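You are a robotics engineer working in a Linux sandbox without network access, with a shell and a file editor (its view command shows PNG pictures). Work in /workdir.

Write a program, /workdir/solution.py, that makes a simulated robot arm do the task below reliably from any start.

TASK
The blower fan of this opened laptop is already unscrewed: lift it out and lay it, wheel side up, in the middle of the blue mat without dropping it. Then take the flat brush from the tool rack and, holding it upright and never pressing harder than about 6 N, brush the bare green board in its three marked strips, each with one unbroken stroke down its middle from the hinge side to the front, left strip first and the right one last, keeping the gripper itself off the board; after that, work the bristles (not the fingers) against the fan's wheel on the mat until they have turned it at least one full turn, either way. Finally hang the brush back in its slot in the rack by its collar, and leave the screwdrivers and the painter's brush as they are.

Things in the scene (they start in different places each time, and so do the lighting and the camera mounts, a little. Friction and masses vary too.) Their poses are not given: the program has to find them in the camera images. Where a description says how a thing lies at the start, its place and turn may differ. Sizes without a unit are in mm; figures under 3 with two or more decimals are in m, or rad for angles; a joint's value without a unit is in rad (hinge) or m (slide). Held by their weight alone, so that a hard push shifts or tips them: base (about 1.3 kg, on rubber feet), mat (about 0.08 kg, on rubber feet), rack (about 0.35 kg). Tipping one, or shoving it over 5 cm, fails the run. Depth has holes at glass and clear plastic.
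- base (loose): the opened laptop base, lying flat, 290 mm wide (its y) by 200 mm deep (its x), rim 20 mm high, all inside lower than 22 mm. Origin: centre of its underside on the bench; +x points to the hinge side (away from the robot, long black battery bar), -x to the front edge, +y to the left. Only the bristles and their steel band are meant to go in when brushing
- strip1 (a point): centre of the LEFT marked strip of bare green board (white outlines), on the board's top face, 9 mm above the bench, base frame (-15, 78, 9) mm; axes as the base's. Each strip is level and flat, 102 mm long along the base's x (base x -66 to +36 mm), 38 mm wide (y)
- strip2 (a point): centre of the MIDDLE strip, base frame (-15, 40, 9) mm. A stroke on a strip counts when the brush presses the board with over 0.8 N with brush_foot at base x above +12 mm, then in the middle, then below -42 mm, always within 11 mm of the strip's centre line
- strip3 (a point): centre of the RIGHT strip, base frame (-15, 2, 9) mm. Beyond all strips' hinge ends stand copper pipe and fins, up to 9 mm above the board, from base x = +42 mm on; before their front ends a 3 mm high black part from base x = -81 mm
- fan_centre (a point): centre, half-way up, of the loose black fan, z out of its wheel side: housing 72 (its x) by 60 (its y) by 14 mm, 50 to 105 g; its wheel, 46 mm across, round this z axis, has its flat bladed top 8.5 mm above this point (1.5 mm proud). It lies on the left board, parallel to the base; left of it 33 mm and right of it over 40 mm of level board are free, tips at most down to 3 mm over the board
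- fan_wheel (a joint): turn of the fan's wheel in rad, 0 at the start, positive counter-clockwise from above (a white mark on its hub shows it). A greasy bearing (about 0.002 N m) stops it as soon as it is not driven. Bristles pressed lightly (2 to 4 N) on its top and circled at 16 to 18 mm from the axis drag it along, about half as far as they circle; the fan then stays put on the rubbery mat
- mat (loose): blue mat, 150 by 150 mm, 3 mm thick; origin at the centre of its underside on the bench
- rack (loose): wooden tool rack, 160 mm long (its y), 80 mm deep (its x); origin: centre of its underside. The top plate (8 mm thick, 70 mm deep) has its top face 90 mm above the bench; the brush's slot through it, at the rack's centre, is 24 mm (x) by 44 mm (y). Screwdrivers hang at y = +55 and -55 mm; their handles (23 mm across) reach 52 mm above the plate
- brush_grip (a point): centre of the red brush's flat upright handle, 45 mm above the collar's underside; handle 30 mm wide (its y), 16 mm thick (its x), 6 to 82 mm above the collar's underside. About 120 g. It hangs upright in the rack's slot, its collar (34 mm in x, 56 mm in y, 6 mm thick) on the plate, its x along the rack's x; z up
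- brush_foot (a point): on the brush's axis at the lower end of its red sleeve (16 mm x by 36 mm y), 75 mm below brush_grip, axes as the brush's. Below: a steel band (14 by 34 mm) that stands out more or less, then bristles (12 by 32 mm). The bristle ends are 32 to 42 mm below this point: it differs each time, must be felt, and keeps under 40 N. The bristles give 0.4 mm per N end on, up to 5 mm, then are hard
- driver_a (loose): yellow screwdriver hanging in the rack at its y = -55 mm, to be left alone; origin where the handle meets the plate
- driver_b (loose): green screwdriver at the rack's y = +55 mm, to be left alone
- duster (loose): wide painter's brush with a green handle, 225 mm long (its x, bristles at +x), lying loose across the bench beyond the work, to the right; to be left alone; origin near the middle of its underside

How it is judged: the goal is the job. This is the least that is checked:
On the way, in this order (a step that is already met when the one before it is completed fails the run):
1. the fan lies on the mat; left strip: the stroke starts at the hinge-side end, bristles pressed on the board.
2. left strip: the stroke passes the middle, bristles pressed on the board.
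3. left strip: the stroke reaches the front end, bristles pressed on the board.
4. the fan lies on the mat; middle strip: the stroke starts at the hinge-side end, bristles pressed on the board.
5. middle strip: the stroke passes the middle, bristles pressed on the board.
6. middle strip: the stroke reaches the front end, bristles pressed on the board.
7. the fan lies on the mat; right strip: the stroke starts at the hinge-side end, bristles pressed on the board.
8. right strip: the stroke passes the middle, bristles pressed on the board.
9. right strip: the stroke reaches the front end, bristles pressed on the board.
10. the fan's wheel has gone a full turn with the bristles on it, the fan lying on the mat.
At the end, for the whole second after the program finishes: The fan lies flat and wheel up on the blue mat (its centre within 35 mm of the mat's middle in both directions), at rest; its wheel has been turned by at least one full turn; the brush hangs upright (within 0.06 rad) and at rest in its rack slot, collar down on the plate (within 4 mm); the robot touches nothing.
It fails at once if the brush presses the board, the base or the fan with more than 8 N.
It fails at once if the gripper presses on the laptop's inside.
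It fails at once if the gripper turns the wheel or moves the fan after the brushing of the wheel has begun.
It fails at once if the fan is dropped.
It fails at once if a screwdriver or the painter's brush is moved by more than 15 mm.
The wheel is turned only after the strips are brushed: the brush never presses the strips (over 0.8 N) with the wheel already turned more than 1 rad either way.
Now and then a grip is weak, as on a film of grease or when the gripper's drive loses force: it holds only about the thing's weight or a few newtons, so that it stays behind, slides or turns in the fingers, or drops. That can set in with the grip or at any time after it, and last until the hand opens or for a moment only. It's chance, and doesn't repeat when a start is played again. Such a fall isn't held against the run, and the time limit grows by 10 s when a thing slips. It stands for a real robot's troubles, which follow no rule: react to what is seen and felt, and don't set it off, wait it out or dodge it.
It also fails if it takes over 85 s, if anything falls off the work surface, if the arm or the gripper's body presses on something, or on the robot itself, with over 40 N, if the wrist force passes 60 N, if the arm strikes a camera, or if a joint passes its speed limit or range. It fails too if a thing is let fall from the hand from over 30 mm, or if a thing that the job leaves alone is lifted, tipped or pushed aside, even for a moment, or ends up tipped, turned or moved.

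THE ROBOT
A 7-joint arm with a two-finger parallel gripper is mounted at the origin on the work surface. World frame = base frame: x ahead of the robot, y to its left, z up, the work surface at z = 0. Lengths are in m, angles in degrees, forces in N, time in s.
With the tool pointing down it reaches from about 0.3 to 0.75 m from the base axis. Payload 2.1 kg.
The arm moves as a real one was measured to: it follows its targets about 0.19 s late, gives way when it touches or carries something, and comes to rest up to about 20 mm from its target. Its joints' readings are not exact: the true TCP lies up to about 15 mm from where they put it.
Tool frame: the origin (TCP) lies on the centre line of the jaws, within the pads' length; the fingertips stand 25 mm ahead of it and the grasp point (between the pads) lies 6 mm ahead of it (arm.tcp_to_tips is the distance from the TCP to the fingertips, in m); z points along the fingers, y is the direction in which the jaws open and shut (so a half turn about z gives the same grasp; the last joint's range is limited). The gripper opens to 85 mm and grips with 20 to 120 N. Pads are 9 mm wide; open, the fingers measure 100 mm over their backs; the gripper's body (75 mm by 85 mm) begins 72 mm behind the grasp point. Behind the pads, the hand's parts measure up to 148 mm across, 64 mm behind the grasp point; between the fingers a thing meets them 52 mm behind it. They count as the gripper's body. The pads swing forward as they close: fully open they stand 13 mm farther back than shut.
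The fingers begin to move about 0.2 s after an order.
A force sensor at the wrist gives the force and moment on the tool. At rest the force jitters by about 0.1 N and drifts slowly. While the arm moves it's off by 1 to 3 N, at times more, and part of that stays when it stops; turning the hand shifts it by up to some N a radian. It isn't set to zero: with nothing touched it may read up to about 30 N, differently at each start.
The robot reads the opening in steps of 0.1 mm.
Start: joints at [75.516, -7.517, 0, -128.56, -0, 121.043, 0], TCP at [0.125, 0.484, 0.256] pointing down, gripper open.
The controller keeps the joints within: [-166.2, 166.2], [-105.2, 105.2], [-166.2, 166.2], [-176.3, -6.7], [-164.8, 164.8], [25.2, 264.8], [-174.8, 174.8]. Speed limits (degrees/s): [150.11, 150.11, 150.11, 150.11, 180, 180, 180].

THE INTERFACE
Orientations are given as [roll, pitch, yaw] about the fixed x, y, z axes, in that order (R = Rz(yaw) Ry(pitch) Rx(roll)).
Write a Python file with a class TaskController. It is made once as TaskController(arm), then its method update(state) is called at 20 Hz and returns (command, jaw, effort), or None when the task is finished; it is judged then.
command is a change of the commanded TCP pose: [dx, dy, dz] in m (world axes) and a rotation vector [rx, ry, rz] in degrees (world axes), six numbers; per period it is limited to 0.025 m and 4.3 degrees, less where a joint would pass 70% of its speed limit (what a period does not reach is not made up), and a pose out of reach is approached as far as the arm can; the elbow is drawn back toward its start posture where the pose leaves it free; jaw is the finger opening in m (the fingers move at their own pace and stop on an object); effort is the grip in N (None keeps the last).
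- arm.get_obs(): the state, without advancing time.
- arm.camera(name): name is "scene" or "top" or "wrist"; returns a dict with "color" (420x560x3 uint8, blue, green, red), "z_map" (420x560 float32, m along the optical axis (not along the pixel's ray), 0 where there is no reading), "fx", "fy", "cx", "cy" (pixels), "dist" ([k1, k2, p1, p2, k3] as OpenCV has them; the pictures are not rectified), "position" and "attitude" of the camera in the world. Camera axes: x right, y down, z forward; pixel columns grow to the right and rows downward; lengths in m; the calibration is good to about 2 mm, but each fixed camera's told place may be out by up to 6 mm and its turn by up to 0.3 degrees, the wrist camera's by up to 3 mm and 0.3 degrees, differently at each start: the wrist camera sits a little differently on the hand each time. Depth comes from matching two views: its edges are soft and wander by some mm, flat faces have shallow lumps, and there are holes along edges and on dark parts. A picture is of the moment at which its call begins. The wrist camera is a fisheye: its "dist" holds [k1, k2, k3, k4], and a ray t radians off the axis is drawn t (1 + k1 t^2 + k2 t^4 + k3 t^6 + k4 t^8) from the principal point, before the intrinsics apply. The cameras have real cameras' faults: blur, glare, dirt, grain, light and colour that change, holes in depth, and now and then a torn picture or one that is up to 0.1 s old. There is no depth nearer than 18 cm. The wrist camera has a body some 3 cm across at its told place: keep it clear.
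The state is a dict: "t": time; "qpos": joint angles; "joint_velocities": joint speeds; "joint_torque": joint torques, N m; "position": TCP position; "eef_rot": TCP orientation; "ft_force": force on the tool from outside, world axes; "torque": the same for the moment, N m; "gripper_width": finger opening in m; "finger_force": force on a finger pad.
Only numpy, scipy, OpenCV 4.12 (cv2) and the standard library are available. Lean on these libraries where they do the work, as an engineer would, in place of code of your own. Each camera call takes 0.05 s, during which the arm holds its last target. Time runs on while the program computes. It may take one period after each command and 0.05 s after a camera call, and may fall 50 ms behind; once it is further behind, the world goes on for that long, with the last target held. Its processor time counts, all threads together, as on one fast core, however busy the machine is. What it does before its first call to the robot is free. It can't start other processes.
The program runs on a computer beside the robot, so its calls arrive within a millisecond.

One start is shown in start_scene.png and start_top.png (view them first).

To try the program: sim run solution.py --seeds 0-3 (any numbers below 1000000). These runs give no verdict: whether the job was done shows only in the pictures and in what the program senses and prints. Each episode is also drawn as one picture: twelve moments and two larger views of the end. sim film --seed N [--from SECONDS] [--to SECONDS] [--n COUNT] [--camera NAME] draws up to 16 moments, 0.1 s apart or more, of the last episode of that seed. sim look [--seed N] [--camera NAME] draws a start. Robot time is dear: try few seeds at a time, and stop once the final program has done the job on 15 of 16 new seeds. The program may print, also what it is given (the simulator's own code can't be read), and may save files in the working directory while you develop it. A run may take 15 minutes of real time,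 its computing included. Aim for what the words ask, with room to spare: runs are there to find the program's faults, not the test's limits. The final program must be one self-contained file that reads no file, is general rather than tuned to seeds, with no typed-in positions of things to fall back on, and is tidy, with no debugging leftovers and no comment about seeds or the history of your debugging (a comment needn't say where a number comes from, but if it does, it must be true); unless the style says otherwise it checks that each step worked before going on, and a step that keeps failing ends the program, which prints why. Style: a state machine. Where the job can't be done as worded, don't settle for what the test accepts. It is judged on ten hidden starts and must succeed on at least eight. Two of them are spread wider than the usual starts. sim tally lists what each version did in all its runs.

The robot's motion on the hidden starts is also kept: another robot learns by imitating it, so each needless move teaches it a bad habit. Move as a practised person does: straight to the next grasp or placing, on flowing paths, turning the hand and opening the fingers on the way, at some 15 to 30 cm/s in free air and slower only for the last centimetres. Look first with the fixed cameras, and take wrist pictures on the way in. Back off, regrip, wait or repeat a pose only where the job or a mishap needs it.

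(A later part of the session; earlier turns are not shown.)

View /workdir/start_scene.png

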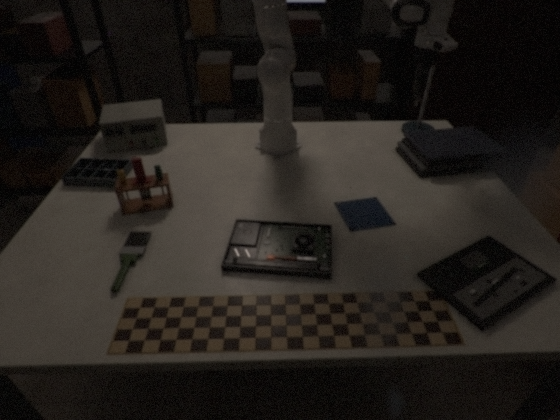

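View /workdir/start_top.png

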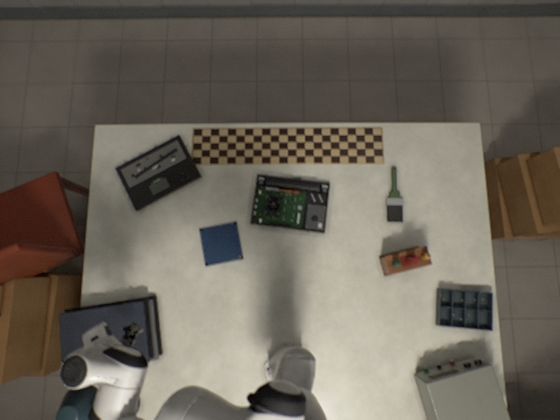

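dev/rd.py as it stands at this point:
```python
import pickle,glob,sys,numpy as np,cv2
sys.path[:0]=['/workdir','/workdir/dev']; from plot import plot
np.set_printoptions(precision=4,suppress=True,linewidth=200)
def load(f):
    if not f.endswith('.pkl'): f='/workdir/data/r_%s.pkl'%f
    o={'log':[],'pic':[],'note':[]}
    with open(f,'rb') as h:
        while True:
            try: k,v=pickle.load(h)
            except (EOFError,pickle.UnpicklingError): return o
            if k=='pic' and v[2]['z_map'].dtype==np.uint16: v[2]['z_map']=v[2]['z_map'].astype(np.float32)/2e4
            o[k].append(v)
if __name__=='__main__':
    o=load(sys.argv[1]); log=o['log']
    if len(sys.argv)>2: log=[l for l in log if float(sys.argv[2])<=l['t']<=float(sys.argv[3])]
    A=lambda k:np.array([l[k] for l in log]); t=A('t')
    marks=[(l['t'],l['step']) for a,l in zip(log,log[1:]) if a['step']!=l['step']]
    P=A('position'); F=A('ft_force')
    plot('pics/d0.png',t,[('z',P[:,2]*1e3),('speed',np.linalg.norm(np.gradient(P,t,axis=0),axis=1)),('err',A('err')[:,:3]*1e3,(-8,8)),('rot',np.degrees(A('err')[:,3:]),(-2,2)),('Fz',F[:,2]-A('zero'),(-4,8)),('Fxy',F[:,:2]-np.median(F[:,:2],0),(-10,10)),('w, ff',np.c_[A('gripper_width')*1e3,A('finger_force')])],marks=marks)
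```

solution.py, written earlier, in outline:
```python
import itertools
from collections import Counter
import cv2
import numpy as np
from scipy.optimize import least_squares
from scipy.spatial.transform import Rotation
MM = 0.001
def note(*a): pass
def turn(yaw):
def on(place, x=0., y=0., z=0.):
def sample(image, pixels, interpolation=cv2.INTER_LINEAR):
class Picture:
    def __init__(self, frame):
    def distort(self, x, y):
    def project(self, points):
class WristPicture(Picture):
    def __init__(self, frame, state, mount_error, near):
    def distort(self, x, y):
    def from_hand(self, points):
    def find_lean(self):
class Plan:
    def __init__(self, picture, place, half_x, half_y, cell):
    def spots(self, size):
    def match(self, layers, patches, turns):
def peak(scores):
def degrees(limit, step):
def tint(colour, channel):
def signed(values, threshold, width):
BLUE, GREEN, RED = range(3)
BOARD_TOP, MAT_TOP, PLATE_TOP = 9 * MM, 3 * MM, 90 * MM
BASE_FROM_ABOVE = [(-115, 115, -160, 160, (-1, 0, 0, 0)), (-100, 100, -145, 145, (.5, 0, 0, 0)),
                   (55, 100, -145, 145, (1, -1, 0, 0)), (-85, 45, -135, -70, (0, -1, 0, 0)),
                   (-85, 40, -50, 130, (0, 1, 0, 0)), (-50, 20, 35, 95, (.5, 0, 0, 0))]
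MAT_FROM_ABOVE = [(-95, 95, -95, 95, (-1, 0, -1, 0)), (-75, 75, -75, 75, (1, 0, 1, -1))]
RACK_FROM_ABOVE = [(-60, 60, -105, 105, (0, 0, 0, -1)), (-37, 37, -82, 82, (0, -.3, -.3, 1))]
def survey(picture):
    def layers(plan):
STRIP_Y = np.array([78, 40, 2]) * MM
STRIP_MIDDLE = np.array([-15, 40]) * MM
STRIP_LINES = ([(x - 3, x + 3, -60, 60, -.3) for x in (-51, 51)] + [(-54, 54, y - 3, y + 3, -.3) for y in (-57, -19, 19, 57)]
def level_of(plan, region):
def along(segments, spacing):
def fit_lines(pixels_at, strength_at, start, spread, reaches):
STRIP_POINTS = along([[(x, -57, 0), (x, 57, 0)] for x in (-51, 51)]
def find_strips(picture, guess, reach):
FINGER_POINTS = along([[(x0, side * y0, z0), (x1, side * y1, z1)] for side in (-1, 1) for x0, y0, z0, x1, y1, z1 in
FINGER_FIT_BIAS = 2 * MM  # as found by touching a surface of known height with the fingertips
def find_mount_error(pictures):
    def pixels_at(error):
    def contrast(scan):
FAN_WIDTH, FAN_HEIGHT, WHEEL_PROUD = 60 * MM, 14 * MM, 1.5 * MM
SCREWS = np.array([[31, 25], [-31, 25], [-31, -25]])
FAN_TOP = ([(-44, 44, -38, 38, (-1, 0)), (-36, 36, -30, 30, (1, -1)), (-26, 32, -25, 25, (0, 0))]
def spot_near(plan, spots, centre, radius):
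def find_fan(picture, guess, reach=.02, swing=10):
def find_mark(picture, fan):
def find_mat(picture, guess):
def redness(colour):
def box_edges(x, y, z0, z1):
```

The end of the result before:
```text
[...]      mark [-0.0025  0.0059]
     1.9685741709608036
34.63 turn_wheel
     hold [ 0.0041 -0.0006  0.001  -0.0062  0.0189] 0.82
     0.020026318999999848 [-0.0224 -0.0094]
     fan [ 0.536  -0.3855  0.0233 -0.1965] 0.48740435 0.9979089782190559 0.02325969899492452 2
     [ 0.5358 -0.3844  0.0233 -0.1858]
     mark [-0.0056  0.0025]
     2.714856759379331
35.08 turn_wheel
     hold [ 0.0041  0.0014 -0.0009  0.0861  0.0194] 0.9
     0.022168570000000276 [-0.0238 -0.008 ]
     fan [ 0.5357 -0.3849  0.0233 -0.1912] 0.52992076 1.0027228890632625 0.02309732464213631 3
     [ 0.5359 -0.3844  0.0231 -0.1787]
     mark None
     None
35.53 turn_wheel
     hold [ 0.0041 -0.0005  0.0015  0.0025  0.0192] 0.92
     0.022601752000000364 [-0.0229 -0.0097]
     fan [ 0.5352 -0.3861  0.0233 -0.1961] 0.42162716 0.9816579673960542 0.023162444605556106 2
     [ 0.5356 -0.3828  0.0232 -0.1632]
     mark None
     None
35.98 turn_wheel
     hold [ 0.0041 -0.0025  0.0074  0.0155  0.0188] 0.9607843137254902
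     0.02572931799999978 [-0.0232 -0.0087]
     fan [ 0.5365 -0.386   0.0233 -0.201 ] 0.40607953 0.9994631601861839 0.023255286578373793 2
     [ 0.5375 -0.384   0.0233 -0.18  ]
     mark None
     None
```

```bash
cd /workdir; cat > dev/t4.py <<'E'
from rd import *
import solution as S, time
o=load('221056021'); out=[]
for n,st,f,step,me in o['pic']:
    if n=='wrist' and 13<st['t']<15.5:
        p=S.WristPicture(f,st,me,.185); sl=S.find_rack(p,np.array([.453,.309,.095,-.205])); print(st['t'],st['position'],st['eef_rot'],p.lean,sl,S.find_hanging_brush(p,sl))
    if n=='wrist' and round(st['t'],2) in (15.28,21.93,32.83,34.18):
        p=S.WristPicture(f,st,me,.225); c=(slice(180,310),slice(195,305))
        ims=[f['color'][c],cv2.applyColorMap(np.uint8(np.clip(S.redness(p.colour)[c]*150+60,0,255)),cv2.COLORMAP_TURBO),cv2.applyColorMap(np.uint8(np.clip((f['z_map'][c]-.18)/.03*255,0,255)),cv2.COLORMAP_TURBO)]
        out.append(np.vstack([cv2.resize(i,None,fx=4,fy=4,interpolation=cv2.INTER_NEAREST) for i in ims]))
cv2.imwrite('pics/a.png',np.hstack(out))
E
python3 dev/t4.py
```

View /workdir/pics/a.png

```text
13.1333 [0.4545 0.2459 0.2563] [179.2901   1.1943  70.7287] [-0.0088 -0.0284] [ 0.4528  0.3062  0.0949 -0.2022] [ 0.452   0.3161  0.0949 -0.2053]
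13.2833 [0.4506 0.2791 0.2634] [179.3567   1.2345  74.8302] [-0.0075 -0.029 ] [ 0.4534  0.3084  0.0951 -0.2077] [ 0.4526  0.3157  0.0951 -0.2017]
13.4333 [0.4475 0.3013 0.265 ] [179.3886   1.2891  77.7901] [-0.0077 -0.0292] [ 0.4533  0.309   0.095  -0.208 ] [ 0.4535  0.3088  0.095  -0.2081]
13.5833 [0.4455 0.3096 0.256 ] [179.3693   1.5073  78.6645] [-0.0045 -0.0302] [ 0.4533  0.3099  0.095  -0.2085] [ 0.4531  0.3089  0.095  -0.2046]
15.2833 [0.4545 0.3078 0.141 ] [178.2581  -0.0968  78.1519] [-0.0011 -0.0279] [ 0.4535  0.3109  0.0948 -0.2056] [ 0.4543  0.3115  0.0948 -0.1658]
```

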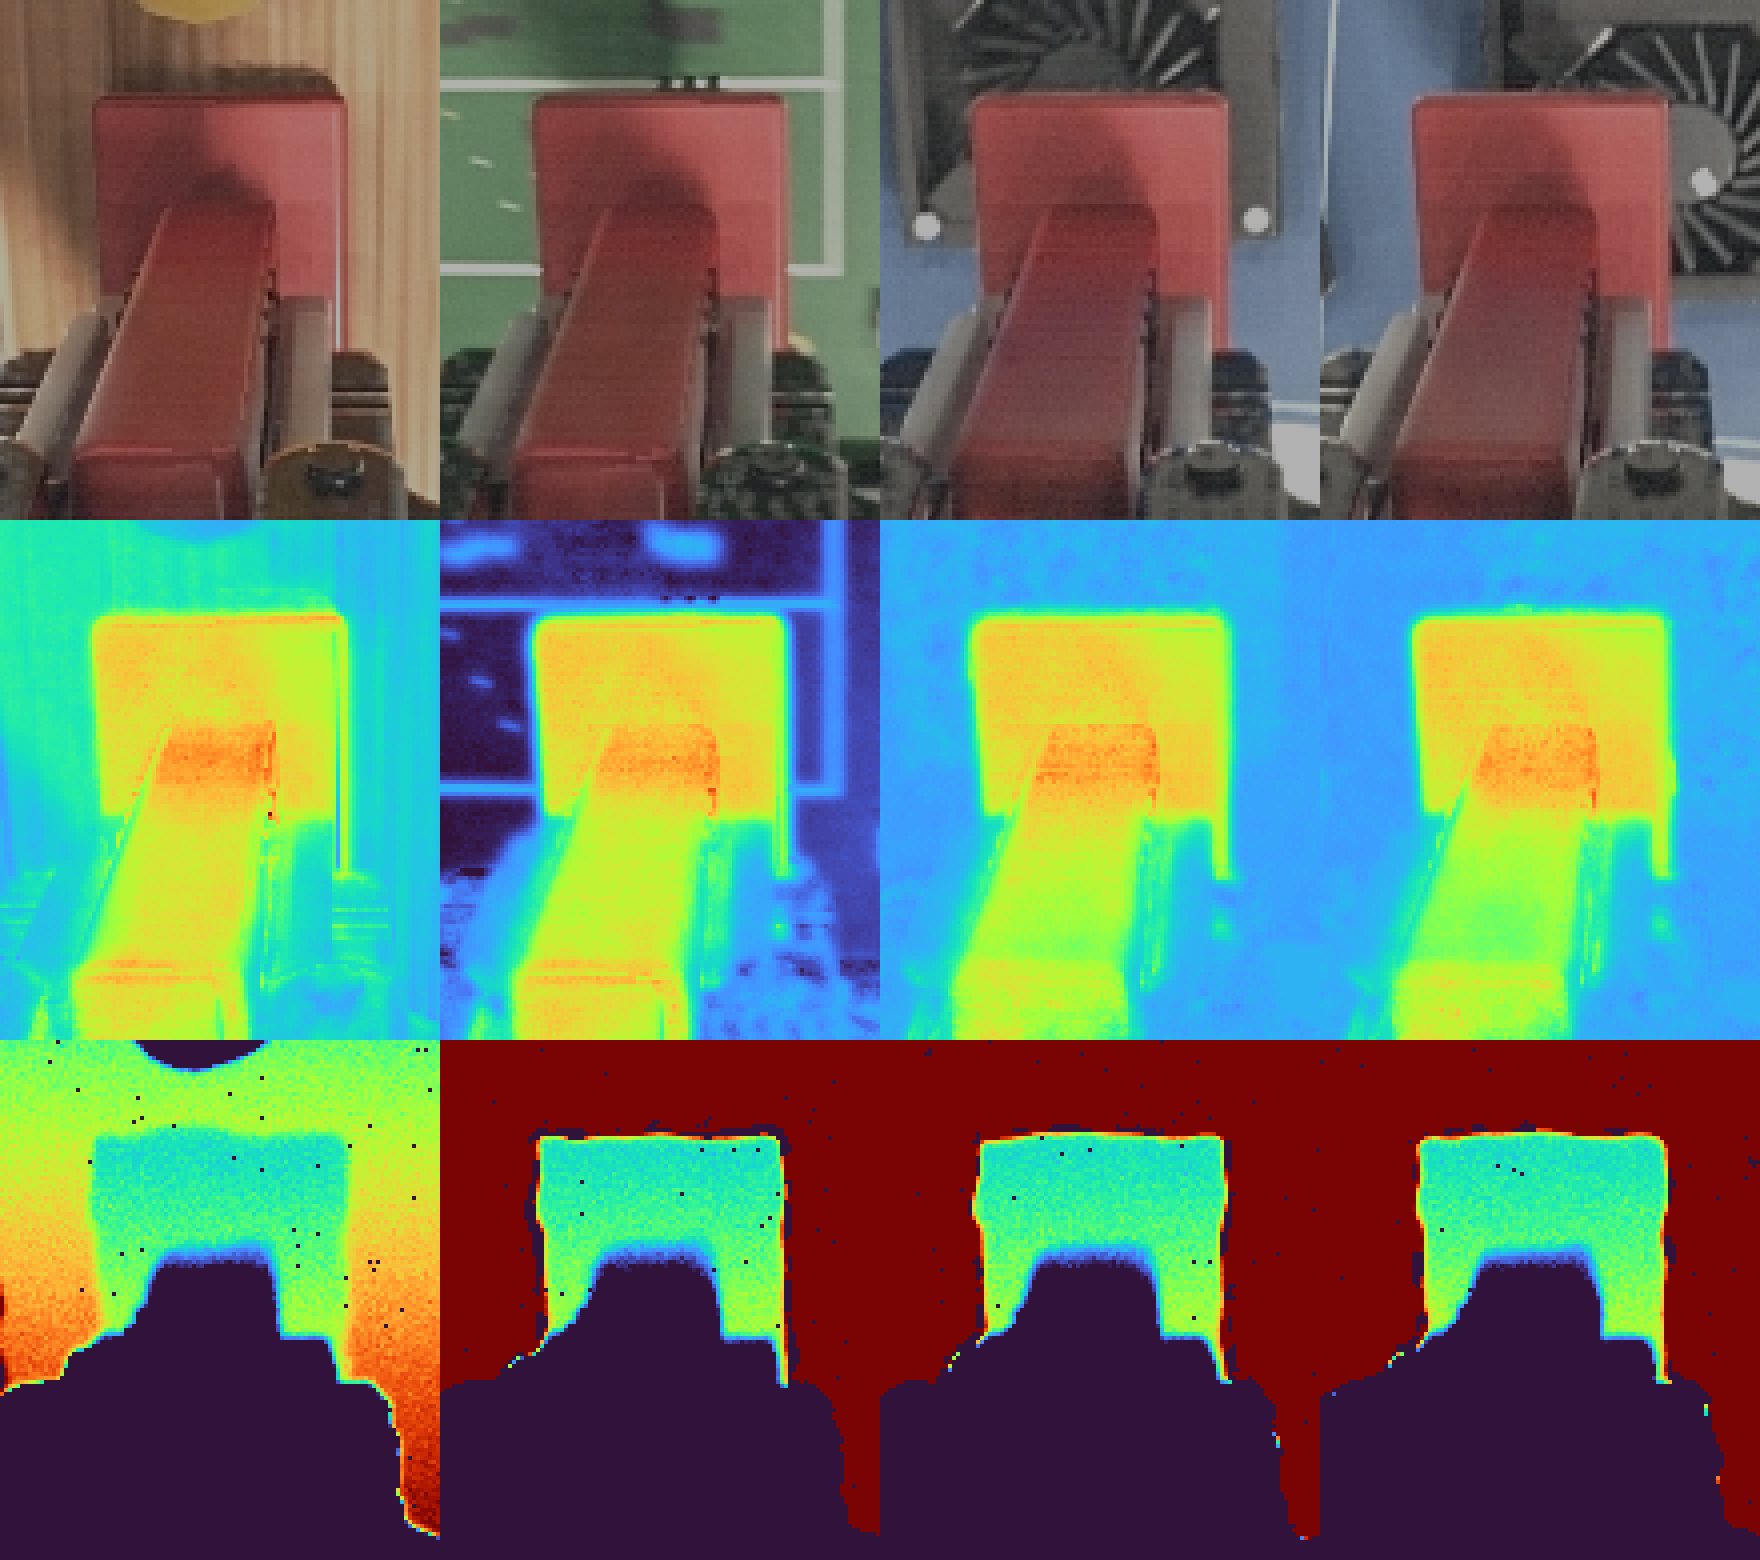

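```bash
cd /workdir; cat > dev/t5.py <<'E'
from rd import *
import solution as S
from scipy.spatial.transform import Rotation as R
for n_ in ('221056021','221217700'):
  o=load(n_); T=np.array([l['t'] for l in o['log']]); V=np.gradient(np.array([l['position'] for l in o['log']]),T,axis=0)
  for n,st,f,step,me in o['pic'][:26]:
    if n=='wrist':
        Rt=R.from_euler('xyz',st['eef_rot'],degrees=True); v=V[np.argmin(abs(T-st['t']))]
        d=f['position']-st['position']-Rt.apply([-0.06552,-0.01671,-0.14637]); print(round(st['t'],3),d*1e3,v,'dt %.3f'%(d@v/(v@v+1e-9)))
E
python3 dev/t5.py
```

```text
0.0 [ 0.0055 -0.0038 -0.0098] [ 0.  0. -0.] dt 0.086
1.183 [-4.1328  5.212   0.8997] [ 0.1505 -0.1816 -0.027 ] dt -0.028
1.933 [-8.1823  9.0254  0.6849] [ 0.1384 -0.1665 -0.0094] dt -0.056
3.133 [-0.0018 -0.0032 -0.0083] [ 0.1561 -0.1836 -0.0433] dt 0.000
3.333 [-0.0006 -0.0079 -0.005 ] [ 0.1089 -0.1238 -0.0521] dt 0.000
3.533 [-0.8727  1.5927  2.7658] [ 0.0233 -0.0477 -0.0845] dt -0.033
3.733 [-0.1316 -0.6859  3.2621] [ 0.007  0.021 -0.098] dt -0.033
3.933 [-0.2848 -0.7515  3.3242] [ 0.0115  0.016  -0.0993] dt -0.034
7.533 [-0.0047  0.0018 -0.0074] [-0.0169 -0.2443  0.0114] dt -0.000
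7.683 [ 0.5547  7.0557 -0.1228] [-0.0172 -0.2093  0.0004] dt -0.034
10.033 [-0.0764 -0.0884 -4.8568] [ 0.0004 -0.0008  0.1451] dt -0.033
13.133 [ 0.0004 -0.0056  0.0007] [-0.0261  0.2315  0.0476] dt -0.000
13.283 [ 0.0006 -0.0116 -0.0061] [-0.0242  0.1892  0.0348] dt -0.000
13.433 [ 0.0582 -3.4808  0.3424] [-0.0168  0.1    -0.0223] dt -0.033
13.583 [ 0.0058 -0.0078 -0.0145] [-0.0063  0.0352 -0.0834] dt 0.000
15.283 [-0.0011  0.005  -0.0008] [-0.0049  0.0057 -0.0001] dt 0.001
16.283 [-0.0021 -0.0105 -0.0132] [ 0.007  -0.0113  0.1993] dt -0.000
17.883 [ 0.0048 -0.0096 -0.0017] [ 0.0885 -0.1858 -0.1141] dt 0.000
21.933 [-5.3213  3.2601 -1.2825] [ 0.1648 -0.1028  0.0354] dt -0.032
25.583 [-9.9683  6.2987 -2.7119] [ 0.1651 -0.1067  0.0347] dt -0.061
30.433 [ 0.0037 -0.009   0.0073] [ 0.0397 -0.2384  0.0061] dt 0.000
31.933 [0.1577 0.4307 0.165 ] [-0.0042 -0.0117 -0.0006] dt -0.037
32.383 [-0.0086 -0.0143 -0.0104] [-0.0348  0.0401  0.0037] dt -0.000
0.0 [ 0.0043 -0.0093 -0.0085] [ 0. -0. -0.] dt 0.139
1.192 [ 0.0014 -0.0071 -0.0138] [ 0.1828 -0.1467 -0.0245] dt 0.000
1.942 [-0.0062 -0.0025 -0.0132] [ 0.1903 -0.1375 -0.0238] dt -0.000
3.192 [-0.0019 -0.0061 -0.0139] [ 0.1912 -0.1546 -0.0231] dt 0.000
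3.392 [-0.0079  0.007  -0.0079] [ 0.1426 -0.1164 -0.0406] dt -0.000
3.592 [-1.742   1.2184  3.3253] [ 0.0266 -0.0231 -0.0889] dt -0.040
3.792 [-0.0046  0.0032 -0.0052] [ 0.0067  0.0138 -0.0966] dt 0.000
3.992 [-0.0063  0.0019 -0.0092] [ 0.0038  0.0045 -0.0968] dt 0.000
4.892 [-0.4018  3.0977 -0.5217] [ 0.007  -0.0534  0.0122] dt -0.057
6.842 [ 0.0045 -0.0086  0.002 ] [ 0.0021 -0.0042 -0.0001] dt 0.002
```

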